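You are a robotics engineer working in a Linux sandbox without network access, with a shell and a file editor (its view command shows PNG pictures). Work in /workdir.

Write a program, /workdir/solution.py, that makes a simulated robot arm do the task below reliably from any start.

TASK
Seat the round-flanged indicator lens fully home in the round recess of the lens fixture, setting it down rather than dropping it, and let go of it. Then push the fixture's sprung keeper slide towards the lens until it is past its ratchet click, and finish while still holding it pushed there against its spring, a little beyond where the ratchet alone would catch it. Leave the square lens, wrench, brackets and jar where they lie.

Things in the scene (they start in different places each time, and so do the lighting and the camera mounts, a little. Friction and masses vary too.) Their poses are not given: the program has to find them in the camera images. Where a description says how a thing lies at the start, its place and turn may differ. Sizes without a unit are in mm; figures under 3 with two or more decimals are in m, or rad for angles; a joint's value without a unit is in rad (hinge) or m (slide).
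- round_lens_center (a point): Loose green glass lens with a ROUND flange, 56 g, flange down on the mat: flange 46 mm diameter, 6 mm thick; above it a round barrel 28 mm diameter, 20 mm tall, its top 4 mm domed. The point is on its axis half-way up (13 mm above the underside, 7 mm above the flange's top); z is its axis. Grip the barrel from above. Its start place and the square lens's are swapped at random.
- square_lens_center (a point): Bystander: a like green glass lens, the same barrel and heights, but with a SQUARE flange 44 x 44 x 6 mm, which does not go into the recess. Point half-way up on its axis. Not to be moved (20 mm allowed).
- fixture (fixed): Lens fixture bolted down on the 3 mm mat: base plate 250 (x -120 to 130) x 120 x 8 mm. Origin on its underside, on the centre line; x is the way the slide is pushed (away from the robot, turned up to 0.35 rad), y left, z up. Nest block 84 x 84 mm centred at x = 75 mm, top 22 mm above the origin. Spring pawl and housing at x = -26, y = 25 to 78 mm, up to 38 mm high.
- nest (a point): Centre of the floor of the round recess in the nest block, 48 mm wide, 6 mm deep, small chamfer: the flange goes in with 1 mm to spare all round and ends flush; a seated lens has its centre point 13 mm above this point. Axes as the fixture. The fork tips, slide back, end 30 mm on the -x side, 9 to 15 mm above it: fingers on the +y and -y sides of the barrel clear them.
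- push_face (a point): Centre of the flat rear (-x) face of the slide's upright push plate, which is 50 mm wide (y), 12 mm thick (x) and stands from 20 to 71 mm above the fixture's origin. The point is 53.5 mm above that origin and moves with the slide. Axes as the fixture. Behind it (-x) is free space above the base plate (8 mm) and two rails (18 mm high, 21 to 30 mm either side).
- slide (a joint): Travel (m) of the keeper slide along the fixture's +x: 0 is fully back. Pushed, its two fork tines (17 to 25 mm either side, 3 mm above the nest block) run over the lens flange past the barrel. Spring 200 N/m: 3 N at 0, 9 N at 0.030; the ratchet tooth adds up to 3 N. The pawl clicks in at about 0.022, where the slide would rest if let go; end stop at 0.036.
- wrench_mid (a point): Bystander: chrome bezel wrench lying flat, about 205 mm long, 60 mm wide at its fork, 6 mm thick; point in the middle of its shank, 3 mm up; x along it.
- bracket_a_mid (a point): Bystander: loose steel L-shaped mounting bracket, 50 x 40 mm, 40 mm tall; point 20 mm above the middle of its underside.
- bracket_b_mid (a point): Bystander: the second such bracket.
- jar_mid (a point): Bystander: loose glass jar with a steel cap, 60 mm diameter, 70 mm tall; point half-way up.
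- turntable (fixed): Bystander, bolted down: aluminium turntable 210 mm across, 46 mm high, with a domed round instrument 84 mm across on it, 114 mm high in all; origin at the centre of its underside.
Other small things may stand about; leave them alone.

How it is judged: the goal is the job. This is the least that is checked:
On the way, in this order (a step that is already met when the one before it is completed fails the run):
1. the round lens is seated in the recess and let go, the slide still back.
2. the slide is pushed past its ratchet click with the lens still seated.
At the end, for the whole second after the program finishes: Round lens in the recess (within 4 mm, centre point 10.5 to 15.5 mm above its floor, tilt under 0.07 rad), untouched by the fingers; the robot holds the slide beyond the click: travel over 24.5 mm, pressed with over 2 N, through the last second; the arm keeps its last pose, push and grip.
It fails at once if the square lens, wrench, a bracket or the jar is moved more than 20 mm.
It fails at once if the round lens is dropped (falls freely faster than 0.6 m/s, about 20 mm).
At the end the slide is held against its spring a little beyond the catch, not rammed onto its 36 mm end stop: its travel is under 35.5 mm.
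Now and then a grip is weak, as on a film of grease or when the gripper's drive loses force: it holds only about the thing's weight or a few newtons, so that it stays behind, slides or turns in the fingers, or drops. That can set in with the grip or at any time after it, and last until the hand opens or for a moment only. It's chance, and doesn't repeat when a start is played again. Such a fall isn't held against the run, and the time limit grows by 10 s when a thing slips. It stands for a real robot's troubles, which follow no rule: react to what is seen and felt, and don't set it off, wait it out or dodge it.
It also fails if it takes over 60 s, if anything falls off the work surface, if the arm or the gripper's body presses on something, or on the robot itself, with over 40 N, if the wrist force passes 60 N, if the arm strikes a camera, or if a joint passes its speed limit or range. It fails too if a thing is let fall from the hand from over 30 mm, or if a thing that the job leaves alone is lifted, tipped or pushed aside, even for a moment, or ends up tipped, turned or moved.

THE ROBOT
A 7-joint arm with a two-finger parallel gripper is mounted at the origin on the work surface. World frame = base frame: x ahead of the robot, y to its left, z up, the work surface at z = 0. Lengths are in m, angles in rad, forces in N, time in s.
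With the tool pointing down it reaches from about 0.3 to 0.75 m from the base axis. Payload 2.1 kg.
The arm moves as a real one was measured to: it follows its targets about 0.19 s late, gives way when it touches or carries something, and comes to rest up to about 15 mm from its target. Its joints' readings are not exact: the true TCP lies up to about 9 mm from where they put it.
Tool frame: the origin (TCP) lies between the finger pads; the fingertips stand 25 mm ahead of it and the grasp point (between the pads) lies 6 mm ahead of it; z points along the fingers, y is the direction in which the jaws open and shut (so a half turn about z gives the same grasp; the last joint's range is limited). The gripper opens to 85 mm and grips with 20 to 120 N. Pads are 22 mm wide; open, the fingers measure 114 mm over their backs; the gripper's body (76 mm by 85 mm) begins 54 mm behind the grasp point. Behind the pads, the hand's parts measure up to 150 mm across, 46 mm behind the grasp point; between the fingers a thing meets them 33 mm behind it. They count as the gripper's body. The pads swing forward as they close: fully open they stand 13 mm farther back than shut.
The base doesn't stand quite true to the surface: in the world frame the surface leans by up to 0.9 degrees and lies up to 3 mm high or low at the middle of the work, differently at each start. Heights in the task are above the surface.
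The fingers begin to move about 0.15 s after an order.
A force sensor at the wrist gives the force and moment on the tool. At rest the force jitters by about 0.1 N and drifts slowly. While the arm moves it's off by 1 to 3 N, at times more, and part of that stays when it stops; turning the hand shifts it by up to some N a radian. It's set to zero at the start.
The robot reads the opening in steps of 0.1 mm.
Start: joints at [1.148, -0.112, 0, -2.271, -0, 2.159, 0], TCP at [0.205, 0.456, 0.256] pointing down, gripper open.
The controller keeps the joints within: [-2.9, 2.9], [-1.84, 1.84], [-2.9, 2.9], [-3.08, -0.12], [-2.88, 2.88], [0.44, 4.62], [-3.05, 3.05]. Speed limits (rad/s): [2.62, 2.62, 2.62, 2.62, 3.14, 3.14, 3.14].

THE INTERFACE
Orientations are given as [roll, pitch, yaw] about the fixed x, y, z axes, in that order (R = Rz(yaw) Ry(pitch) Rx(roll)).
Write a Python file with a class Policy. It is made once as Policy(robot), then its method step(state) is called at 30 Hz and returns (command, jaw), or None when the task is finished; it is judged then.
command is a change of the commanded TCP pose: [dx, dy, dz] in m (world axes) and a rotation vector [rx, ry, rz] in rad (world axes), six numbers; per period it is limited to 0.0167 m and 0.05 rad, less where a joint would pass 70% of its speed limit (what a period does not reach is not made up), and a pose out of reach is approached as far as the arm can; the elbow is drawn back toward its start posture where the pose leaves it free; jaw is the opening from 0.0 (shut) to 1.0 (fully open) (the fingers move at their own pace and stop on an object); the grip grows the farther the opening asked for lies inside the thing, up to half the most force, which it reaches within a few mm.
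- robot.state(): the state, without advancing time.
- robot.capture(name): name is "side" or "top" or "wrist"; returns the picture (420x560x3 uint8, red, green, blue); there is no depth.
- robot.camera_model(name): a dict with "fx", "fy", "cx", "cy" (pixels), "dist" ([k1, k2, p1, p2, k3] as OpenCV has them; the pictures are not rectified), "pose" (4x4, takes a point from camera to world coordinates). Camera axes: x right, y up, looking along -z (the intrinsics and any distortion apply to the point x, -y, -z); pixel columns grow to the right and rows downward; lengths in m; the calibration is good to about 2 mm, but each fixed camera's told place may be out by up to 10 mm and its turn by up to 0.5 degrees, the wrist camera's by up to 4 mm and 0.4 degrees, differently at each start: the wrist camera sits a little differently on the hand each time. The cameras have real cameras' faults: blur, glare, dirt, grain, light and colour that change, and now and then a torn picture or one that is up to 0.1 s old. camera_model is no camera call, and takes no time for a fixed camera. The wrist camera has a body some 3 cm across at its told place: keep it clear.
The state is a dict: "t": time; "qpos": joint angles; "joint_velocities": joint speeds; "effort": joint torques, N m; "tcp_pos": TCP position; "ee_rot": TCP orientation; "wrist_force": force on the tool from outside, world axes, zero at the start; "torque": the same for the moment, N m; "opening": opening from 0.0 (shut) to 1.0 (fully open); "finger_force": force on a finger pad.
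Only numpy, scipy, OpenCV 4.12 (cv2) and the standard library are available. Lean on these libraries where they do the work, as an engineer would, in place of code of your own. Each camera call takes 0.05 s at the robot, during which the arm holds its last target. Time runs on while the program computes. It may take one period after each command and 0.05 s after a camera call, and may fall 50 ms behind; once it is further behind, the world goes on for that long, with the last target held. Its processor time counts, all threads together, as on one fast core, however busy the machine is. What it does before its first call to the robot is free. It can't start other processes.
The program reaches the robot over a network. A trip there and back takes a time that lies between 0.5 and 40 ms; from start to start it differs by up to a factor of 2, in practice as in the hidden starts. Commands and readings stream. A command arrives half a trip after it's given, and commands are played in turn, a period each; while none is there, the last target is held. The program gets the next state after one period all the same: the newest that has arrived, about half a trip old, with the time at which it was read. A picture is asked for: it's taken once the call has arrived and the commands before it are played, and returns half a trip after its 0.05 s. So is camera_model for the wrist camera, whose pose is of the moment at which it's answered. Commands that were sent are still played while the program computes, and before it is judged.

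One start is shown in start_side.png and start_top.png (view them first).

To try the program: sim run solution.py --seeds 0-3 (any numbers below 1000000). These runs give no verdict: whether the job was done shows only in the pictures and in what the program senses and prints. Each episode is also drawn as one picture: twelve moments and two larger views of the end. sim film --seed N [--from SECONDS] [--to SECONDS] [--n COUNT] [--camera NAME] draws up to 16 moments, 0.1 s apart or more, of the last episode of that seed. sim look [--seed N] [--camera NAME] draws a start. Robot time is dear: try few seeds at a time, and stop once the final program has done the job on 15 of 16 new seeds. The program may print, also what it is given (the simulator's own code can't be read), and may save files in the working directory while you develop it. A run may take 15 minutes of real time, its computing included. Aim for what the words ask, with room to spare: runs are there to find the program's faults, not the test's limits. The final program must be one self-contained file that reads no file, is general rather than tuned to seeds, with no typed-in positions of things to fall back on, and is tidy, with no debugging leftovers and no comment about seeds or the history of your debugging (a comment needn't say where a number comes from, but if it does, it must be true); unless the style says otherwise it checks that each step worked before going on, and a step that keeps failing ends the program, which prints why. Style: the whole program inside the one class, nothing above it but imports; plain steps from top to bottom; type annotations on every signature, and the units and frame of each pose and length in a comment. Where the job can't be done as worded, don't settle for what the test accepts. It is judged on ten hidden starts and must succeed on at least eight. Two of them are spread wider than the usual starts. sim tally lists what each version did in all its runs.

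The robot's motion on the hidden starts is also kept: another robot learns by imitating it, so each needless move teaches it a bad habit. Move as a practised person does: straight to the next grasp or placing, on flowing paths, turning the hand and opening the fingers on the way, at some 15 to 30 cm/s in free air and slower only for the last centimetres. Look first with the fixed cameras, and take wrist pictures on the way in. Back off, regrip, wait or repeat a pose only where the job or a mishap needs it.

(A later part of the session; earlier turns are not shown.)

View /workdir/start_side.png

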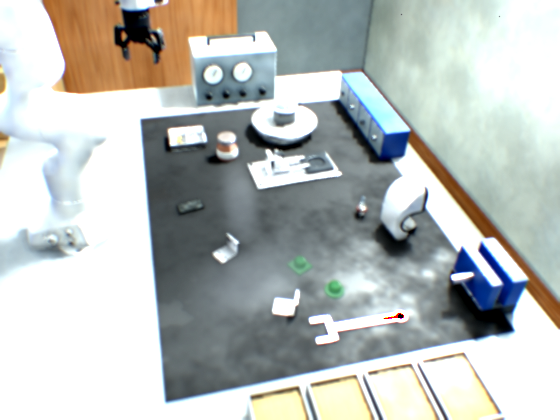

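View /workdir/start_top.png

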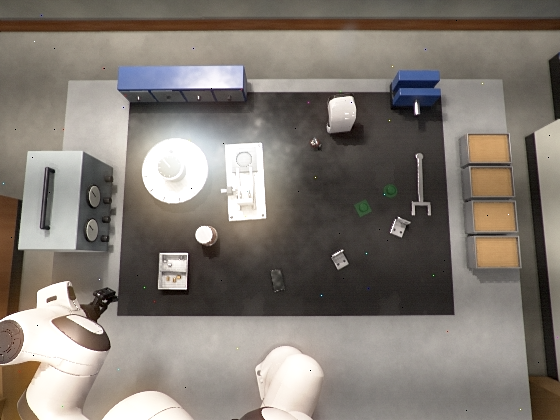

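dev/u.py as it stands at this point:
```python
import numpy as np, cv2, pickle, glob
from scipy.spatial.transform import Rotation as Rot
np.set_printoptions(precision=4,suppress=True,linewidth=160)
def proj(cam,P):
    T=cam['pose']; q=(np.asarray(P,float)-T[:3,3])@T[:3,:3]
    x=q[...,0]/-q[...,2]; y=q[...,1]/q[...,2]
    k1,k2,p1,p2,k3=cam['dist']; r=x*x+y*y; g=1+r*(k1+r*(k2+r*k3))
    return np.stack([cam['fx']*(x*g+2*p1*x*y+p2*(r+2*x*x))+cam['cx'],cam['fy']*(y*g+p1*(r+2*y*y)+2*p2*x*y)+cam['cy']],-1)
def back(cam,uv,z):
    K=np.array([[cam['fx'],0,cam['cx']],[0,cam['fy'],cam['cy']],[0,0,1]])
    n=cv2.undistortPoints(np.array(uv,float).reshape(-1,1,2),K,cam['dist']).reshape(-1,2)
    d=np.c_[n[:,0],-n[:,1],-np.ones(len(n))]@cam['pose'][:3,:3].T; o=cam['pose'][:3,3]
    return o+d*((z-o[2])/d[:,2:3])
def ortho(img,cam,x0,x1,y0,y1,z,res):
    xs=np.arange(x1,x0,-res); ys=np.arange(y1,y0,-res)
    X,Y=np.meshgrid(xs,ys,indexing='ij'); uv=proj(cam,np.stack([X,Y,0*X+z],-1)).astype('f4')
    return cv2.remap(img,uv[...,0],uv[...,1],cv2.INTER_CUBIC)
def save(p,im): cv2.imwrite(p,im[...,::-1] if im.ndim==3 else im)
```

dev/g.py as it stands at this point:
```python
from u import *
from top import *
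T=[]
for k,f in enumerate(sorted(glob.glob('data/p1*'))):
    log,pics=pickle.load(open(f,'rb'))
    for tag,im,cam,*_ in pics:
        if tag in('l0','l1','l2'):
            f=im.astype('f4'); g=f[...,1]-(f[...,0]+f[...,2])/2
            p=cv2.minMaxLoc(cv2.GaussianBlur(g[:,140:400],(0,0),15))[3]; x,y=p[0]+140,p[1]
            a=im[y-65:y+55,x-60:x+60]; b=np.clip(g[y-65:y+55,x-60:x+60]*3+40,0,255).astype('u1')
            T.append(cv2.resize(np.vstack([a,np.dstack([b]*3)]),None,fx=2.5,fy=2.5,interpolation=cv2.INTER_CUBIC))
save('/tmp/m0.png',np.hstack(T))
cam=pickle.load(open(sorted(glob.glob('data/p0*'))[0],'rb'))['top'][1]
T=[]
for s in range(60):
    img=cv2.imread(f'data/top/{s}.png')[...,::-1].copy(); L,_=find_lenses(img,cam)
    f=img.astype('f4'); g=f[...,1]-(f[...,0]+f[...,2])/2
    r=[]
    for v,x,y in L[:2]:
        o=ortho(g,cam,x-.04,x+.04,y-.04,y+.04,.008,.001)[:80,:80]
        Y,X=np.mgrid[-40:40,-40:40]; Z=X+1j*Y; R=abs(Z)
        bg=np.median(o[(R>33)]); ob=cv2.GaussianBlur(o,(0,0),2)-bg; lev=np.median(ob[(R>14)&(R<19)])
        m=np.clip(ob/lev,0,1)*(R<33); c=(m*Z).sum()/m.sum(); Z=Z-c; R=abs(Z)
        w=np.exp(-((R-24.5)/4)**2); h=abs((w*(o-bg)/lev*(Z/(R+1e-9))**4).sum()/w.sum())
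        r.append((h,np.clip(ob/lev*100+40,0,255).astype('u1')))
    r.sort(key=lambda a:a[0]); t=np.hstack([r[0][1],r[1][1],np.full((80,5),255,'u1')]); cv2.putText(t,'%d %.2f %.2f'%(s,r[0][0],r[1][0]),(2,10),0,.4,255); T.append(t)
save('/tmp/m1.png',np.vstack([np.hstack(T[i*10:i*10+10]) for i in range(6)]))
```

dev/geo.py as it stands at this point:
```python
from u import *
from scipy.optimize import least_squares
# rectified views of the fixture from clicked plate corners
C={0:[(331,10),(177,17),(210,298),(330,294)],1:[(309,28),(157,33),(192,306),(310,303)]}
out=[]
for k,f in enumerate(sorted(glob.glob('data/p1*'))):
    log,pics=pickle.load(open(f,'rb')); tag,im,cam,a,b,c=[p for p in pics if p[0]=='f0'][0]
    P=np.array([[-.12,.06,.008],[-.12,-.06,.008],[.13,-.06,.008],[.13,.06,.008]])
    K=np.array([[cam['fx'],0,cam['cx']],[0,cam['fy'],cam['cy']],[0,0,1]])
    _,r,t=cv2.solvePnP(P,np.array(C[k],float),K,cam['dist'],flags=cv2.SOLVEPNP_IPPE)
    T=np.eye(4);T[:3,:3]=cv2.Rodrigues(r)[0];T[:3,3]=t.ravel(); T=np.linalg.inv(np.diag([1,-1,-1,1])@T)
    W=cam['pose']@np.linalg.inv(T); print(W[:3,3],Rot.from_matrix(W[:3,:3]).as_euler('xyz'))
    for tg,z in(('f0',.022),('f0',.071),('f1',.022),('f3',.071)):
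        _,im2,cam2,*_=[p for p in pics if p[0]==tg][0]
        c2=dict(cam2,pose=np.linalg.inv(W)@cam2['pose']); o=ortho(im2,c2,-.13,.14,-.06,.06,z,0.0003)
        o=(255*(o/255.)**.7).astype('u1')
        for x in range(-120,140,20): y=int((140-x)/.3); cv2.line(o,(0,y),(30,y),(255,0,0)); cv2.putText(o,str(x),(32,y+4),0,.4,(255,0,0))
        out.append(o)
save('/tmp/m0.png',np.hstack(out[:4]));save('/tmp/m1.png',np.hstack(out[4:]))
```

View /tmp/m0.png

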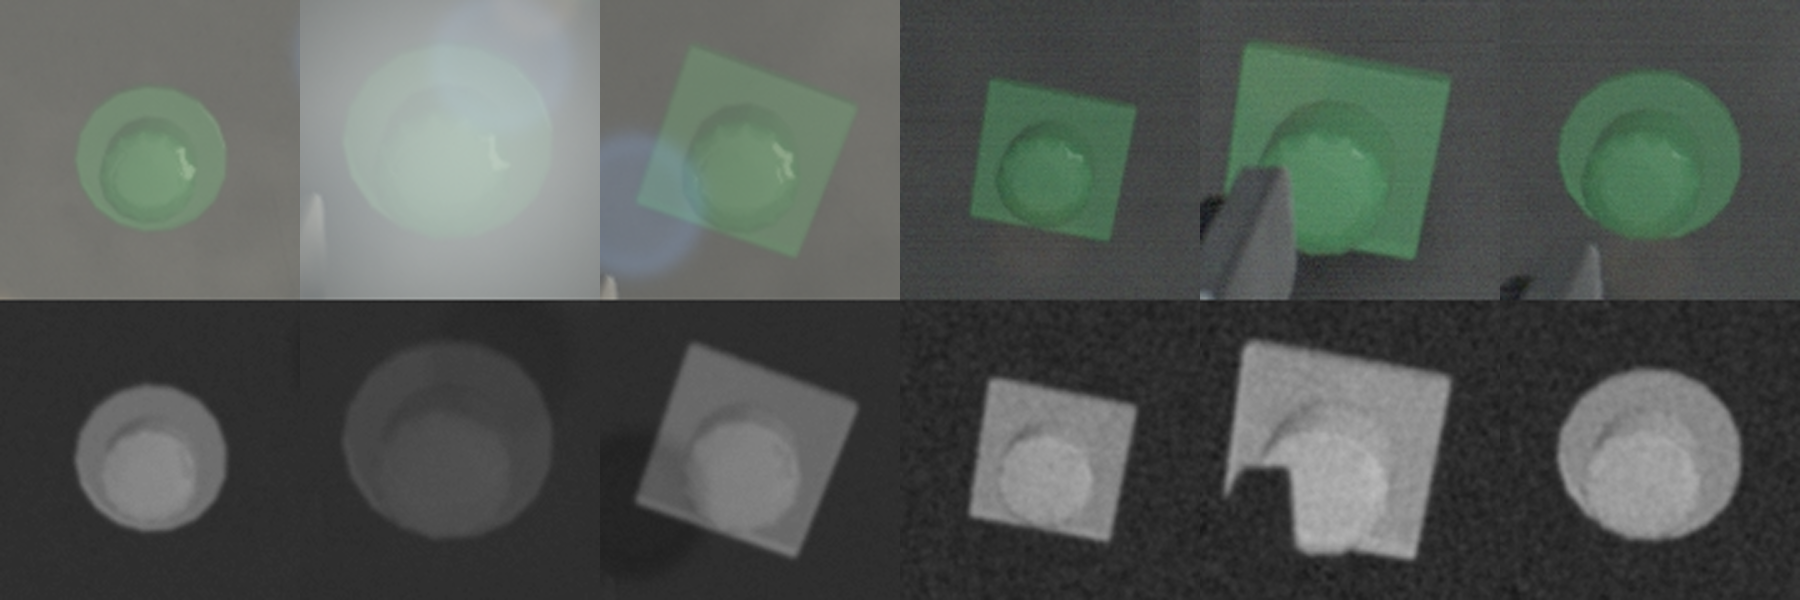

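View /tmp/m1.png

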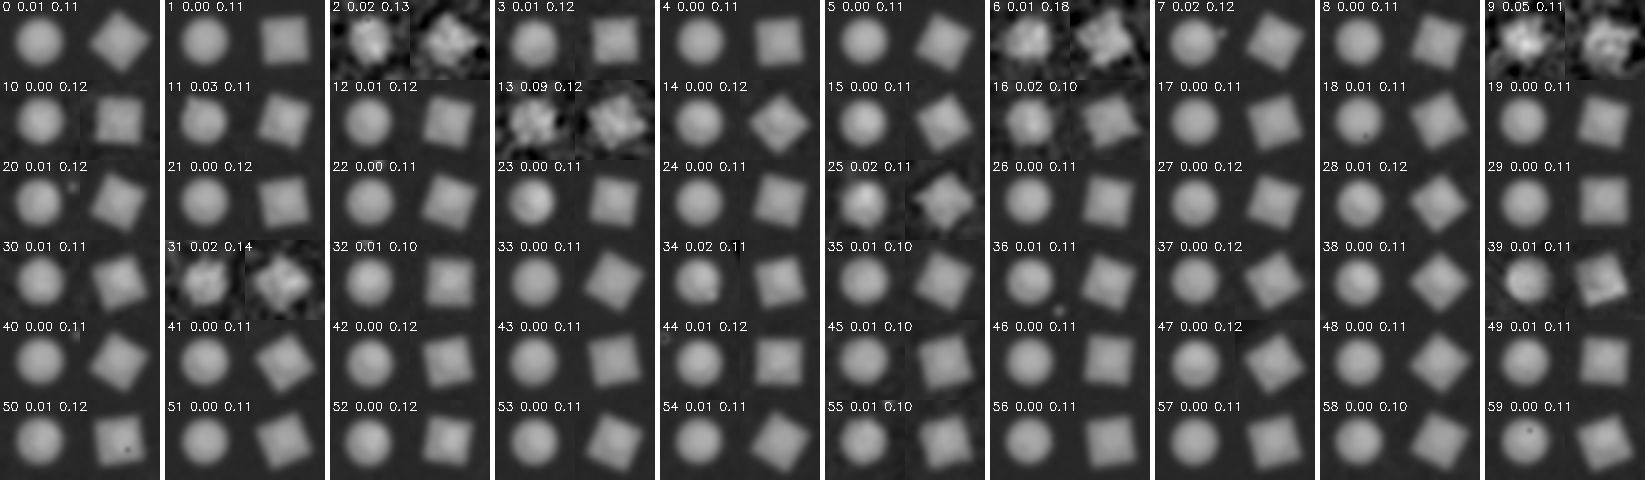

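```bash
cd /workdir; cat > solution.py <<'E'
from collections import deque
from typing import Any, Callable, Generator, Iterator, Optional

import cv2
import numpy as np
from scipy.spatial.transform import Rotation


class Policy:
    PERIOD = 1 / 30
    BLEND = 0.30
    LAG = 0.21
    FAST = 0.26
    TIP = 0.0245
    MAT = 0.003
    NEST = np.array([0.075, 0.0, 0.016])
    FACE_X = -0.074

    def __init__(self, robot: Any) -> None:
        self.robot = robot
        self.state = robot.state()
        self.jaw = 1.0
        self.aim = self.hand_pose(self.state)
        self.sent = self.aim.copy()
        self.trim = np.zeros(6)
        self.trim_gain = np.ones(6)
        self.clock, self.dt = 0.0, self.PERIOD
        self.trail = deque([np.r_[0.0, self.aim]], maxlen=45)
        self.forces = deque(maxlen=15)
        self.wrist = robot.camera_model("wrist")
        self.mount = np.linalg.inv(self.matrix(self.aim)) @ self.wrist["pose"]
        self.last_look = -1.0
        self.steps = self.run()

    def step(self, state: dict) -> Optional[tuple]:
        self.dt = float(np.clip(state["t"] - self.state["t"], 0.5 * self.PERIOD, 3 * self.PERIOD))
        self.clock += self.dt
        self.state = state
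        self.forces.append(state["wrist_force"])
        try:
            next(self.steps)
        except StopIteration:
            return None
        except RuntimeError as reason:
            print(f"Stopped: {reason}")
            return None
        return self.servo(), self.jaw

    def run(self) -> Iterator[None]:
        self.survey()
        yield from self.pick()
        yield from self.seat()
        yield from self.push()

    def survey(self) -> None:
        camera = self.robot.camera_model("top")
        picture = np.mean([self.robot.capture("top") for _ in range(3)], axis=0).astype(np.float32)
        self.fixture = self.find_fixture(picture, camera)
        spots = self.find_lenses(picture, camera)
        spots.sort(key=lambda s: self.cornerness(picture, camera, s))
        self.lens, self.other = [self.placed(np.r_[s, self.MAT]) for s in spots]
        self.yaw = self.heading(self.fixture)
        self.lens_fixes = deque(maxlen=3)
        self.fixture_fixes = deque(maxlen=3)
        self.held_fixes = deque(maxlen=3)

    def pick(self) -> Iterator[None]:
        def over(height: float, back: float = 0.0) -> Callable[[], np.ndarray]:
            return lambda: np.r_[self.lens[:3, 3] + [0, 0, height], 0, 0, self.yaw]
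        grip = 0.011 + self.TIP
        self.jaw = 0.62
        yield from self.move(over(0.15), self.FAST, self.watch_lens)
        yield from self.move(over(grip + 0.035), 0.15, self.watch_lens)
        yield from self.move(over(grip), 0.06, self.watch_lens)
        yield from self.settle(over(grip), 0.002, 1.0)
        self.jaw = 0.2
        for _ in range(30):
            yield
            if self.state["finger_force"] > 10:
                break
        yield
        self.held = np.linalg.inv(self.matrix(self.hand_pose(self.state))) @ self.lens
        self.held0 = self.held.copy()
        self.held[1, 3] = 0
        print("held", self.held[:3, 3], self.state["opening"])

    def seat(self) -> Iterator[None]:
        def over(height: float) -> Callable[[], np.ndarray]:
            def goal() -> np.ndarray:
                pose = np.r_[0, 0, 0, 0, 0, self.heading(self.fixture)]
                pose[:3] = self.apply(self.fixture, self.NEST + [0, 0, height]) - self.apply(self.matrix(pose), self.held[:3, 3])
                return pose
            return goal
        up = self.aim + [0, 0, 0.065, 0, 0, 0]
        yield from self.move(lambda: up, 0.18, self.watch_carry)
        yield from self.move(over(0.06), self.FAST, self.watch_carry)
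        yield from self.move(over(0.025), 0.1, self.watch_carry)
        yield from self.move(over(0.010), 0.03, self.watch_carry)
        rest = np.mean(self.forces, axis=0)
        for _ in self.move(over(-0.012), 0.02, self.watch_carry):
            yield
            if self.aim[2] < over(0.0)()[2]:
                self.trim_gain[:] = 0
            if np.mean(list(self.forces)[-3:], axis=0)[2] - rest[2] > 4:
                break
        self.trim_gain[:] = 0
        for _ in range(10):
            yield
        self.watch_carry()
        print("seat", self.apply(np.linalg.inv(self.fixture) @ self.matrix(self.hand_pose(self.state)), self.held[:3, 3]) - self.NEST, self.state["wrist_force"] - rest)
        self.jaw = 0.55
        while self.state["opening"] < 0.42:
            yield
        self.trim_gain[:] = 1

    def push(self) -> Iterator[None]:
        def at(x: float, z: float) -> Callable[[], np.ndarray]:
            return lambda: np.r_[self.apply(self.fixture, np.array([x, 0, z + self.TIP])), 0, 0, self.heading(self.fixture)]
        yield from self.move(at(0.075, 0.06), 0.15, self.watch_fixture)
        yield from self.move(at(-0.02, 0.09), 0.2, self.watch_fixture)
        self.jaw = 0.0
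        yield from self.move(at(-0.105, 0.09), 0.2, self.watch_fixture)
        yield from self.move(at(-0.105, 0.046), 0.12, self.watch_fixture)
        yield from self.move(at(self.FACE_X - 0.011 + 0.029, 0.046), 0.025, self.watch_fixture)
        yield from self.settle(at(self.FACE_X - 0.011 + 0.029, 0.046), 0.001, 1.5)
        self.watch_fixture()

    # ---- motion
    def move(self, goal: Callable[[], np.ndarray], speed: float, watch: Optional[Callable[[], None]] = None) -> Iterator[None]:
        while True:
            gap = goal() - self.aim
            time_left = max(np.linalg.norm(gap[:3]) / speed, np.linalg.norm(gap[3:]) / 1.0, 1e-9)
            self.aim = self.aim + gap * min(1.0, self.dt / time_left)
            arrived = time_left <= self.dt
            yield
            if watch and self.clock - self.last_look > 0.22:
                watch()
            if arrived:
                return

    def settle(self, goal: Callable[[], np.ndarray], tolerance: float, patience: float) -> Iterator[None]:
        end = self.clock + patience
        while self.clock < end:
            self.aim = goal()
            if np.linalg.norm(self.state["tcp_pos"] - self.aim[:3]) < tolerance:
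                return
            yield

    def blended(self, age: float) -> np.ndarray:
        trail = np.array(self.trail)
        times = self.clock - age - np.linspace(0, self.BLEND, 10)
        return np.array([np.interp(times, trail[:, 0], axis).mean() for axis in trail.T[1:]])

    def servo(self) -> np.ndarray:
        self.trail.append(np.r_[self.clock, self.aim])
        wanted, due = self.blended(0.0), self.blended(self.LAG)
        speed = np.linalg.norm(wanted[:3] - due[:3]) / self.LAG
        error = due - self.hand_pose(self.state)
        self.trim += self.trim_gain * 2.5 * self.dt * error / (1 + (speed / 0.08) ** 2)
        self.trim = np.clip(self.trim, -np.repeat([0.035, 0.12], 3), np.repeat([0.035, 0.12], 3))
        change = wanted + self.trim - self.sent
        change /= max(1.0, np.linalg.norm(change[:3]) / 0.0165, np.linalg.norm(change[3:]) / 0.048)
        turn = self.matrix(self.sent + change)[:3, :3] @ self.matrix(self.sent)[:3, :3].T
        self.sent = self.sent + change
        return np.r_[change[:3], Rotation.from_matrix(turn).as_rotvec()]

    # ---- wrist camera
    def look(self) -> tuple:
        before = self.robot.state()
        picture = self.robot.capture("wrist").astype(np.float32)
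        after = self.robot.state()
        self.last_look = self.clock
        hand = self.matrix(0.5 * (self.hand_pose(before) + self.hand_pose(after)))
        return picture, dict(self.wrist, pose=hand @ self.mount, hand=hand, opening=after["opening"])

    def watch_lens(self) -> None:
        if np.linalg.norm(self.state["tcp_pos"][:2] - self.lens[:2, 3]) > 0.16:
            return
        picture, camera = self.look()
        pose, share = self.fit_lens(picture, camera, self.lens, 0.035 if not self.lens_fixes else 0.015, 0.008)
        if share > 0.6:
            self.lens_fixes.append(pose[:3, 3])
            self.lens = self.placed(np.median(self.lens_fixes, axis=0))

    def watch_fixture(self) -> None:
        self.update_fixture(*self.look())

    def update_fixture(self, picture: np.ndarray, camera: dict) -> None:
        pose, share = self.fit_fixture(picture, camera, self.fixture, 0.035 if len(self.fixture_fixes) < 2 else 0.012)
        if share > 0.6:
            self.fixture_fixes.append(np.r_[self.apply(pose, self.NEST), Rotation.from_matrix(pose[:3, :3]).as_rotvec()])
            fix = np.median(self.fixture_fixes, axis=0)
            self.fixture = self.placed(fix[:3], fix[3:]) @ self.placed(-self.NEST)

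    def watch_carry(self) -> None:
        picture, camera = self.look()
        pose, share = self.fit_lens(picture, camera, camera["hand"] @ self.held, 0.006, 0.001)
        if share > 0.6:
            self.held_fixes.append(self.apply(np.linalg.inv(camera["hand"]), pose[:3, 3]))
            self.held[:3, 3] = np.median(self.held_fixes, axis=0)
        if np.linalg.norm(self.state["tcp_pos"][:2] - self.apply(self.fixture, self.NEST)[:2]) < 0.13:
            self.update_fixture(picture, camera)

    def fit_lens(self, picture: np.ndarray, camera: dict, guess: np.ndarray, reach: float, height_doubt: float) -> tuple:
        eye = self.apply(np.linalg.inv(guess), camera["pose"][:3, 3])
        angle = np.linspace(0, 2 * np.pi, 72, endpoint=False)
        out = np.c_[np.cos(angle), np.sin(angle), 0 * angle]
        points = 0.023 * out + np.outer(out @ eye < 0.023, [0, 0, 0.006])
        doubt = np.array([0.02, 0.02, height_doubt, 1e-4, 1e-4, 1e-4, 0.01])
        return self.fit_edges(self.greenness(picture), camera, guess, points, -out, reach, doubt)

    def fit_fixture(self, picture: np.ndarray, camera: dict, guess: np.ndarray, reach: float) -> tuple:
        edges = [((-117, 60, 8), (127, 60, 8), (0, -1), 36), ((-120, 2, 8), (-120, 57, 8), (1, 0), 8),
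                 ((130, 2, 8), (130, 42, 8), (-1, 0), 8), ((37, 42, 22), (108, 42, 22), (0, 1), 14),
                 ((117, 2, 22), (117, 39, 22), (1, 0), 8), ((33, 32, 8), (33, 40, 8), (-1, 0), 3),
                 ((33, 2, 8), (33, 12, 8), (-1, 0), 3),
                 ((45, 19, 31), (45, 23, 31), (-1, 0), 4), ((35, 25, 31), (43, 25, 31), (0, -1), 3)]
        points = np.vstack([np.linspace(a, b, n) for a, b, _, n in edges]) / 1000
        bright = np.vstack([np.tile([*side, 0.0], (n, 1)) for _, _, side, n in edges])
        points, bright = np.vstack([points, points * [1, -1, 1]]), np.vstack([bright, bright * [1, -1, 1]])
        guess = self.placed(guess[:3, 3], np.array([0, 0, self.heading(guess)]))
        doubt = np.array([0.02, 0.02, 0.01, 0.02, 0.02, 0.05, 0.5])
        return self.fit_edges(cv2.cvtColor(picture, cv2.COLOR_RGB2GRAY), camera, guess, points, bright, reach, doubt)

    def fit_edges(self, channel: np.ndarray, camera: dict, guess: np.ndarray, points: np.ndarray, bright: np.ndarray, reach: float, doubt: np.ndarray) -> tuple:
        def posed(change: np.ndarray) -> np.ndarray:
            return self.placed(guess[:3, 3] + change[:3], change[3:6]) @ self.placed(np.zeros(3), Rotation.from_matrix(guess[:3, :3]).as_rotvec())

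        def pixels(change: np.ndarray, shift: Any = 0.0) -> np.ndarray:
            return self.project(camera, self.apply(posed(change), points + shift))

        def sample(image: np.ndarray, where: np.ndarray) -> np.ndarray:
            return cv2.remap(image, where.astype(np.float32), None, cv2.INTER_LINEAR, borderMode=cv2.BORDER_REPLICATE)

        change = np.zeros(7)
        start = pixels(change)
        along = pixels(change, 1e-3 * np.cross(bright, [0, 0, 1])) - start
        normal = along[:, ::-1] * [1, -1] / np.linalg.norm(along, axis=1, keepdims=True)
        normal *= np.sign(np.sum(normal * (pixels(change, 1e-3 * bright) - start), axis=1, keepdims=True))
        flow = np.stack([(pixels(1e-3 * unit) - start) / 1e-3 for unit in np.eye(6)], axis=-1)
        slope_of = np.c_[np.einsum("nk,nkj->nj", normal, flow), -np.ones(len(points))]
        clear = self.clear_view(camera)

        soft = cv2.GaussianBlur(channel, (0, 0), 2.5)
        grid = np.mgrid[-reach:reach + 1e-6:0.002, -reach:reach + 1e-6:0.002].reshape(2, -1)
        where = start[:, None] + (flow[:, :, :2] @ grid).transpose(0, 2, 1)
        rise = sample(soft, where + 2 * normal[:, None]) - sample(soft, where - 2 * normal[:, None])
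        change[:2] = grid[:, np.argmax(np.sum(np.sign(rise) * np.sqrt(np.abs(rise)) * sample(clear, where), axis=0))]

        sharp = cv2.GaussianBlur(channel, (0, 0), 0.9)
        for span in (10, 5, 3):
            here = pixels(change)
            offsets = np.arange(-span - 1, span + 1.1, 0.5)
            profile = sample(sharp, here[:, None] + offsets[None, :, None] * normal[:, None])
            rise = profile[:, 2:] - profile[:, :-2]
            peak = 1 + np.argmax((rise * np.exp(-0.5 * (offsets[1:-1] / span) ** 2))[:, 1:-1], axis=1)
            a, b, c = (rise[np.arange(len(rise)), peak + k] for k in (-1, 0, 1))
            found = offsets[peak + 1] + 0.5 * np.clip(0.5 * (c - a) / np.maximum(2 * b - a - c, 1e-6), -1, 1)
            seen = sample(clear, here[None])[0] > 0.99
            if seen.sum() < 15:
                return guess, 0.0
            usable = seen & (b > max(0.8, 0.15 * np.percentile(b[seen], 75)))
            base = np.r_[change[:6], 0.0]
            for scale in (0.5 * span, 0.3 * span, 0.2 * span, 0.2 * span):
                miss = found - slope_of @ (change - base)
                weight = usable / (1 + (miss / scale) ** 2) ** 2
                change = change + np.linalg.solve(slope_of.T * weight @ slope_of + np.diag(doubt ** -2.0), slope_of.T @ (weight * miss) - change / doubt ** 2)
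        miss = found - slope_of @ (change - base)
        good = usable & (np.abs(miss) < 1.2)
        self.dbg = (here + normal * found[:, None], pixels(change), seen, good, miss, change, clear)
        return posed(change), good.sum() / seen.sum()

    def clear_view(self, camera: dict) -> np.ndarray:
        clear = np.zeros((420, 560), np.float32)
        clear[4:-4, 4:-4] = 1
        half = 0.0425 * camera["opening"]
        tip = 0.027 - 0.013 * camera["opening"] ** 3
        for side in (-1, 1):
            pad = [(x, side * y, z) for x in (-0.014, 0.014) for y, z in ((half - 0.003, tip), (half + 0.012, tip), (half - 0.003, -0.03), (half + 0.02, -0.015))]
            links = [(x, side * y, z) for x in (-0.016, 0.0) for y, z in ((half - 0.003, tip - 0.04), (half + 0.022, tip - 0.038), (0.08, -0.04), (0.0, -0.05))]
            for part in (pad, links):
                corners = self.project(camera, self.apply(camera["hand"], np.array(part)))
                cv2.fillConvexPoly(clear, cv2.convexHull(corners.round().astype(np.int32)), 0)
        return clear

    # ---- top camera
    CELL = 0.002
    CORNER = np.array([0.2, -0.52])
    CELLS = (520, 350)

    def ground_view(self, channel: np.ndarray, camera: dict, height: float) -> np.ndarray:
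        plane = np.array([[0, self.CELL, self.CORNER[0]], [self.CELL, 0, self.CORNER[1]], [0, 0, height], [0, 0, 1]])
        rays = (np.diag([1, -1, -1, 1]) @ np.linalg.inv(camera["pose"]) @ plane)[:3]
        maps = cv2.initUndistortRectifyMap(self.intrinsics(camera), camera["dist"], np.linalg.inv(rays), np.eye(3), self.CELLS, cv2.CV_32FC1)
        return cv2.remap(channel, *maps, cv2.INTER_LINEAR, borderMode=cv2.BORDER_REPLICATE)

    def find_fixture(self, picture: np.ndarray, camera: dict) -> np.ndarray:
        view = self.ground_view(cv2.cvtColor(picture, cv2.COLOR_RGB2GRAY), camera, self.MAT + 0.008)
        view = cv2.pyrDown(np.log(view + 20))
        size = view.shape[::-1]
        best = (0.0, np.eye(4))
        for yaw in np.arange(-0.66, 0.67, 0.03):
            turn = cv2.getRotationMatrix2D((size[0] / 2, size[1] / 2), -np.degrees(yaw), 1)
            turned = cv2.warpAffine(view, turn, size, borderMode=cv2.BORDER_REPLICATE)
            across, along = cv2.Sobel(turned, -1, 1, 0), cv2.Sobel(turned, -1, 0, 1)
            strength = cv2.magnitude(across, along) + 0.3
            across, along = cv2.blur(across / strength, (1, 61)), cv2.blur(along / strength, (29, 1))
            sides = np.array([np.roll(across, 15, 1), -np.roll(across, -15, 1), np.roll(along, 30, 0), -np.roll(along, -32, 0)])
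            _, score, _, cell = cv2.minMaxLoc((sides.mean(axis=0) + sides.min(axis=0)) / 2)
            if score > best[0]:
                origin = self.CORNER + 2 * self.CELL * (cv2.invertAffineTransform(turn) @ [*cell, 1])[::-1]
                best = (score, self.placed(np.r_[origin, self.MAT], np.array([0, 0, yaw])))
        self.fscore = best[0]
        if best[0] < 0.45:
            raise RuntimeError("the top camera does not show the fixture")
        return best[1]

    def find_lenses(self, picture: np.ndarray, camera: dict) -> list:
        view = self.ground_view(self.greenness(picture), camera, self.MAT + 0.006)
        blob = cv2.GaussianBlur(view, (0, 0), 5) - cv2.GaussianBlur(view, (0, 0), 11)
        spots = []
        for _ in range(2):
            cell = cv2.minMaxLoc(blob)[3]
            cv2.circle(blob, cell, 20, 0, -1)
            spots.append(self.CORNER + self.CELL * np.array(cell[::-1]))
        return spots

    def cornerness(self, picture: np.ndarray, camera: dict, spot: np.ndarray) -> float:
        offset = np.mgrid[-40:41, -40:41].transpose(1, 2, 0) / 1000
        where = self.project(camera, np.c_[spot + offset.reshape(-1, 2), np.full(81 * 81, self.MAT + 0.005)])
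        patch = cv2.remap(self.greenness(picture), where.reshape(81, 81, 2).astype(np.float32), None, cv2.INTER_LINEAR)
        ray = offset @ [1, 1j]
        patch = patch - np.median(patch[abs(ray) > 0.033])
        patch /= max(np.median(patch[abs(ray) < 0.019]), 1.0)
        ring = np.exp(-((abs(ray) - 0.0245) / 0.004) ** 2)
        return float(abs(np.sum(ring * patch * np.exp(4j * np.angle(ray)))) / ring.sum())

    # ---- geometry
    @staticmethod
    def greenness(picture: np.ndarray) -> np.ndarray:
        return cv2.transform(picture, np.array([[-0.5, 1.0, -0.5]]))

    @staticmethod
    def intrinsics(camera: dict) -> np.ndarray:
        return np.array([[camera["fx"], 0, camera["cx"]], [0, camera["fy"], camera["cy"]], [0, 0, 1]])

    def project(self, camera: dict, points: np.ndarray) -> np.ndarray:
        seen = self.apply(np.linalg.inv(camera["pose"]), points) * [1, -1, -1]
        return cv2.projectPoints(seen, np.zeros(3), np.zeros(3), self.intrinsics(camera), camera["dist"])[0][:, 0]

    @staticmethod
    def apply(frame: np.ndarray, points: np.ndarray) -> np.ndarray:
        return points @ frame[:3, :3].T + frame[:3, 3]

    @staticmethod
    def placed(position: np.ndarray, turn: Any = (0.0, 0.0, 0.0)) -> np.ndarray:
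        frame = np.eye(4)
        frame[:3, :3], frame[:3, 3] = cv2.Rodrigues(np.array(turn, float))[0], position
        return frame

    @staticmethod
    def heading(frame: np.ndarray) -> float:
        return float(np.arctan2(frame[1, 0], frame[0, 0]))

    @staticmethod
    def hand_pose(state: dict) -> np.ndarray:
        roll, pitch, yaw = state["ee_rot"]
        return np.r_[state["tcp_pos"], roll % (2 * np.pi) - np.pi, pitch, yaw]

    @staticmethod
    def matrix(pose: np.ndarray) -> np.ndarray:
        frame = np.eye(4)
        frame[:3, :3], frame[:3, 3] = Rotation.from_euler("xyz", pose[3:] + [np.pi, 0, 0]).as_matrix(), pose[:3]
        return frame
E
cat > dev/t1.py <<'E'
from u import *
import sys,time; sys.path.insert(0,'.')
from solution import Policy
P=Policy.__new__(Policy)
cam=pickle.load(open(sorted(glob.glob('data/p0*'))[0],'rb'))['top'][1]
for s in list(range(5))+[9,13,39,44]:
    img=cv2.imread(f'data/top/{s}.png')[...,::-1].astype('f4'); t=time.process_time()
    F=P.find_fixture(img,cam); L=P.find_lenses(img,cam); print(s,P.fscore,F[:2,3],P.heading(F),L,[round(P.cornerness(img,cam,l),3) for l in L],time.process_time()-t)
def draw(im,P):
    f,px,seen,good,miss,ch,clear=P.dbg; im=im.copy(); im[clear==0]=im[clear==0]//2+np.array([0,0,60],'u1')
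    for a,s,g in zip(f,seen,good):
        if s: cv2.circle(im,tuple(np.round(a).astype(int)),1,(255,255,0) if g else (255,0,0),-1)
    return im
T=[]
for k,f in enumerate(sorted(glob.glob('data/p1*'))):
    log,pics=pickle.load(open(f,'rb'))
    F=P.find_fixture(pics[0][1].astype('f4'),pics[0][2]); L=P.find_lenses(pics[0][1].astype('f4'),pics[0][2]);L.sort(key=lambda l:P.cornerness(pics[0][1].astype('f4'),pics[0][2],l))
    c0=[p for p in pics if p[0]=='f0'][0]; mount=np.linalg.inv(P.matrix(P.hand_pose(c0[5])))@c0[2]['pose']
    print(P.apply(F,P.NEST),P.heading(F),L)
    for tag,im,cam,a,b,c in pics[5:]:
      for w in ((0,1) if tag=='mv' else (1,)):
        H=P.matrix((1-w)*P.hand_pose(a)+w*P.hand_pose(b)); cm=dict(cam,pose=H@mount,hand=H,opening=b['opening'])
        t=time.process_time();pose,sh=P.fit_fixture(im.astype('f4'),cm,F,.035); t=time.process_time()-t
        if sh>.5: print(tag,w,'F',round(sh,2),P.apply(pose,P.NEST),Rot.from_matrix(pose[:3,:3]).as_rotvec(),P.dbg[5][6].round(2),P.dbg[4][P.dbg[3]].std().round(2),round(t,3),b['tcp_pos']-a['tcp_pos'])
        if tag[0]=='f' : T.append(draw(im,P))
        pose,sh=P.fit_lens(im.astype('f4'),cm,P.placed(np.r_[L[0],.003]),.035,.008)
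        if sh>.3: print(tag,w,'L',round(sh,2),pose[:3,3],P.dbg[4][P.dbg[3]].std().round(2))
        if tag=='l1': T.append(draw(im,P))
save('/tmp/m0.png',np.vstack([np.hstack(T[i*3:i*3+3]) for i in range(4)]))
E
python3 dev/t1.py
```

View /tmp/m0.png

```text
0 0.7769550085067749 [0.4909 0.1175] -0.3299999999999997 [array([ 0.61 , -0.188]), array([ 0.502, -0.234])] [0.004, 0.097] 0.08531964999999997
1 0.8690611124038696 [0.5703 0.0704] 0.33000000000000085 [array([ 0.68, -0.2 ]), array([ 0.476, -0.274])] [0.003, 0.098] 0.037264010000000014
2 0.8748350143432617 [0.5644 0.1346] -0.3299999999999997 [array([ 0.61, -0.13]), array([ 0.522, -0.246])] [0.014, 0.103] 0.03626078999999993
3 0.8337841629981995 [0.5332 0.0915] 0.030000000000000582 [array([ 0.704, -0.254]), array([ 0.488, -0.274])] [0.015, 0.102] 0.0358211300000002
4 0.8854078054428101 [ 0.5163 -0.0181] -0.3299999999999997 [array([ 0.578, -0.204]), array([ 0.52, -0.27])] [0.002, 0.095] 0.034951110000000174
9 0.8285670280456543 [0.4906 0.1346] 0.21000000000000077 [array([ 0.476, -0.178]), array([ 0.62 , -0.228])] [0.025, 0.07] 0.03563278000000003
13 0.831861138343811 [0.5889 0.0831] -0.14999999999999958 [array([ 0.45 , -0.224]), array([ 0.694, -0.156])] [0.092, 0.06] 0.03604147999999996
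39 0.8183688521385193 [ 0.5972 -0.0258] -0.11999999999999955 [array([ 0.67 , -0.216]), array([ 0.44 , -0.112])] [0.033, 0.003] 0.03514463000000001
44 0.8149898648262024 [0.4837 0.138 ] 0.33000000000000085 [array([ 0.608, -0.164]), array([ 0.49 , -0.254])] [0.008, 0.096] 0.03412645900000011
[0.637  0.1154 0.019 ] -0.2999999999999997 [array([ 0.616, -0.13 ]), array([ 0.532, -0.252])]
mv 0 F 0.96 [0.6454 0.1301 0.027 ] [ 0.0056 -0.0133 -0.2362] 0.07 0.16 0.021 [ 0.0091 -0.0094 -0.0013]
mv 1 F 0.96 [0.6477 0.1107 0.0262] [ 0.0069 -0.0143 -0.2753] 0.04 0.14 0.019 [ 0.0091 -0.0094 -0.0013]
mv 0 F 0.93 [0.6432 0.1248 0.0257] [ 0.0038 -0.0132 -0.2325] 0.05 0.2 0.017 [ 0.0112 -0.0098 -0.0007]
mv 1 F 0.93 [0.6497 0.106  0.0257] [ 0.0031 -0.0152 -0.2748] 0.06 0.19 0.017 [ 0.0112 -0.0098 -0.0007]
mv 0 F 0.81 [0.6414 0.1186 0.0238] [ 0.0051 -0.0102 -0.2342] 0.06 0.3 0.018 [ 0.0093 -0.0075 -0.0007]
mv 1 F 0.83 [0.6485 0.1062 0.0233] [ 0.0054 -0.0128 -0.2702] 0.07 0.31 0.017 [ 0.0093 -0.0075 -0.0007]
mv 0 F 0.94 [0.6396 0.1133 0.0221] [ 0.0031 -0.0125 -0.2403] 0.14 0.32 0.018 [ 0.0058 -0.0044 -0.0005]
mv 0 L 0.92 [ 0.6365 -0.1371  0.0046] 0.3
mv 1 F 0.94 [0.645  0.107  0.0217] [ 0.003  -0.015  -0.2613] 0.15 0.32 0.017 [ 0.0058 -0.0044 -0.0005]
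mv 1 L 0.96 [ 0.6365 -0.1429  0.0047] 0.33
f0 1 F 0.94 [0.6382 0.1102 0.023 ] [ 0.0075 -0.0184 -0.2452] -0.1 0.22 0.016 [ 0.      0.0001 -0.0001]
f0 1 L 0.81 [ 0.6359 -0.1432  0.0011] 0.38
f1 1 F 0.91 [0.6356 0.109  0.0223] [ 0.0048 -0.0186 -0.243 ] -0.23 0.24 0.017 [-0.0001  0.0001 -0.0001]
f2 1 F 0.87 [0.6351 0.11   0.0221] [ 0.006  -0.0194 -0.2437] -0.25 0.3 0.019 [-0.      0.0001 -0.    ]
f3 1 F 0.89 [0.6375 0.1131 0.0231] [ 0.0116 -0.0198 -0.2413] -0.11 0.18 0.017 [ 0. -0.  0.]
f4 1 F 1.0 [0.6386 0.119  0.0212] [-0.0029 -0.0027 -0.2425] 0.02 0.14 0.017 [0. 0. 0.]
mv 0 F 1.0 [0.6386 0.1193 0.0217] [-0.0013 -0.0063 -0.2406] 0.03 0.21 0.017 [ 0.0008 -0.0022  0.    ]
mv 1 F 1.0 [0.6392 0.1164 0.0217] [-0.001  -0.0063 -0.2447] 0.03 0.21 0.017 [ 0.0008 -0.0022  0.    ]
mv 0 F 0.92 [0.6371 0.1197 0.0223] [-0.002  -0.0088 -0.2384] 0.02 0.25 0.017 [ 0.0034 -0.0073  0.0009]
mv 1 F 0.95 [0.6407 0.1125 0.0225] [ 0.0007 -0.0061 -0.2378] 0.03 0.2 0.018 [ 0.0034 -0.0073  0.0009]
mv 0 F 0.9 [0.6352 0.1183 0.0218] [ 0.0041 -0.0088 -0.2335] 0.06 0.26 0.018 [ 0.0055 -0.0114  0.0027]
mv 1 F 0.88 [0.6413 0.107  0.025 ] [ 0.0033 -0.0122 -0.2322] 0.08 0.22 0.019 [ 0.0055 -0.0114  0.0027]
mv 0 F 0.81 [0.6324 0.1161 0.0211] [ 0.0074 -0.0137 -0.2299] -0.13 0.36 0.017 [ 0.0051 -0.011   0.0018]
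mv 1 F 0.82 [0.6375 0.1051 0.0226] [ 0.007  -0.0136 -0.227 ] -0.11 0.42 0.017 [ 0.0051 -0.011   0.0018]
mv 0 F 0.79 [0.6278 0.1135 0.0202] [ 0.0108 -0.0133 -0.2327] 0.01 0.36 0.017 [ 0.0058 -0.012   0.0018]
mv 1 F 0.78 [0.6334 0.1014 0.0216] [ 0.0099 -0.0138 -0.232 ] 0.0 0.31 0.018 [ 0.0058 -0.012   0.0018]
mv 0 F 0.77 [0.6257 0.1108 0.018 ] [ 0.0036 -0.0118 -0.2345] -0.13 0.27 0.017 [ 0.0042 -0.0082  0.0012]
mv 0 L 1.0 [ 0.6241 -0.1392 -0.0029] 0.33
mv 1 F 0.78 [0.63   0.1027 0.0185] [ 0.003  -0.0147 -0.2352] -0.16 0.3 0.017 [ 0.0042 -0.0082  0.0012]
mv 1 L 1.0 [ 0.6283 -0.1474 -0.0017] 0.32
mv 0 L 1.0 [ 0.6204 -0.1399 -0.0011] 0.3
mv 1 L 1.0 [ 0.6234 -0.1457 -0.0005] 0.31
l0 1 L 1.0 [ 0.6195 -0.1409 -0.0008] 0.25
l1 1 L 0.97 [ 0.6192 -0.139  -0.0002] 0.39
l2 1 L 0.58 [ 0.614  -0.1322  0.0015] 0.61
[0.6331 0.1136 0.019 ] 0.3000000000000008 [array([ 0.67 , -0.186]), array([ 0.462, -0.258])]
mv 0 F 0.93 [0.6641 0.1133 0.0217] [0.0001 0.007  0.3649] -0.02 0.3 0.013 [ 0.0098 -0.0115 -0.0006]
mv 1 F 0.93 [0.6689 0.0962 0.0233] [0.0007 0.0047 0.3411] -0.03 0.27 0.013 [ 0.0098 -0.0115 -0.0006]
mv 0 F 0.8 [0.6597 0.1106 0.0243] [-0.      0.0022  0.373 ] 0.12 0.29 0.012 [ 0.0093 -0.0092 -0.0006]
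mv 1 F 0.8 [0.6671 0.0963 0.0242] [-0.0018 -0.0001  0.3523] 0.12 0.27 0.013 [ 0.0093 -0.0092 -0.0006]
mv 0 F 0.86 [0.6564 0.1051 0.0239] [-0.0048 -0.0035  0.3708] -0.09 0.29 0.012 [ 0.0081 -0.0077 -0.0005]
mv 1 F 0.87 [0.6634 0.0943 0.0238] [-0.006  -0.0053  0.3528] -0.12 0.3 0.013 [ 0.0081 -0.0077 -0.0005]
mv 0 F 0.98 [0.6542 0.1003 0.0207] [-0.0164 -0.0063  0.3699] 0.1 0.42 0.013 [ 0.0072 -0.0064 -0.0006]
mv 1 F 0.98 [0.6613 0.0921 0.0204] [-0.0152 -0.0083  0.3549] 0.1 0.4 0.012 [ 0.0072 -0.0064 -0.0006]
mv 0 F 0.97 [0.6553 0.0941 0.0208] [-0.0106 -0.0021  0.359 ] -0.09 0.26 0.012 [ 0.0039 -0.0037 -0.0003]
mv 1 F 0.97 [0.6595 0.0896 0.0206] [-0.01   -0.0035  0.3512] -0.08 0.27 0.014 [ 0.0039 -0.0037 -0.0003]
f0 1 F 0.93 [0.6521 0.0955 0.0209] [-0.0051 -0.0028  0.3606] -0.16 0.25 0.014 [ 0.      0.0001 -0.0001]
f1 1 F 0.92 [0.6516 0.0949 0.0205] [-0.0102 -0.0043  0.3616] -0.35 0.25 0.015 [-0.0001  0.0003 -0.0001]
f2 1 F 0.81 [0.651  0.0957 0.0206] [-0.003  -0.0054  0.3642] -0.24 0.34 0.014 [-0.      0.0001 -0.    ]
f3 1 F 0.88 [0.6509 0.0985 0.0207] [ 0.008  -0.0002  0.364 ] 0.0 0.22 0.014 [ 0.     -0.0001 -0.    ]
f4 1 F 1.0 [0.6485 0.1051 0.0204] [-0.0066 -0.0002  0.3686] -0.0 0.19 0.013 [ 0. -0. -0.]
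mv 0 F 1.0 [0.6482 0.1056 0.0209] [-0.0042 -0.0015  0.3702] 0.01 0.18 0.014 [ 0.0002 -0.0026 -0.0001]
mv 1 F 1.0 [0.6483 0.1031 0.0209] [-0.0044 -0.0016  0.3707] 0.01 0.19 0.014 [ 0.0002 -0.0026 -0.0001]
mv 0 F 1.0 [0.6464 0.1065 0.0205] [-0.0024 -0.0005  0.3727] 0.0 0.18 0.014 [ 0.0003 -0.0079  0.0008]
mv 1 F 1.0 [0.6468 0.0987 0.0211] [-0.0021 -0.0001  0.3733] 0.01 0.17 0.014 [ 0.0003 -0.0079  0.0008]
mv 0 F 1.0 [0.6432 0.1065 0.0191] [-0.002  -0.0003  0.3723] -0.0 0.16 0.014 [ 0.0001 -0.0112  0.0013]
mv 1 F 1.0 [0.6436 0.0954 0.0203] [-0.0018 -0.0003  0.373 ] 0.02 0.16 0.014 [ 0.0001 -0.0112  0.0013]
mv 0 F 1.0 [0.6393 0.1053 0.0191] [-0.0017 -0.0023  0.3692] 0.01 0.17 0.014 [-0.0011 -0.0121  0.0013]
mv 1 F 1.0 [0.6384 0.0938 0.0199] [ 0.0004 -0.0022  0.3722] 0.03 0.17 0.015 [-0.0011 -0.0121  0.0013]
mv 0 F 1.0 [0.636  0.096  0.0166] [-0.0025 -0.0021  0.3706] 0.02 0.18 0.015 [-0.001  -0.0128  0.0032]
mv 1 F 0.64 [0.6304 0.1    0.0158] [-0.0038 -0.0021  0.3703] 0.01 0.16 0.015 [-0.001  -0.0128  0.0032]
l2 1 L 1.0 [ 0.6918 -0.2096  0.0013] 0.4
```

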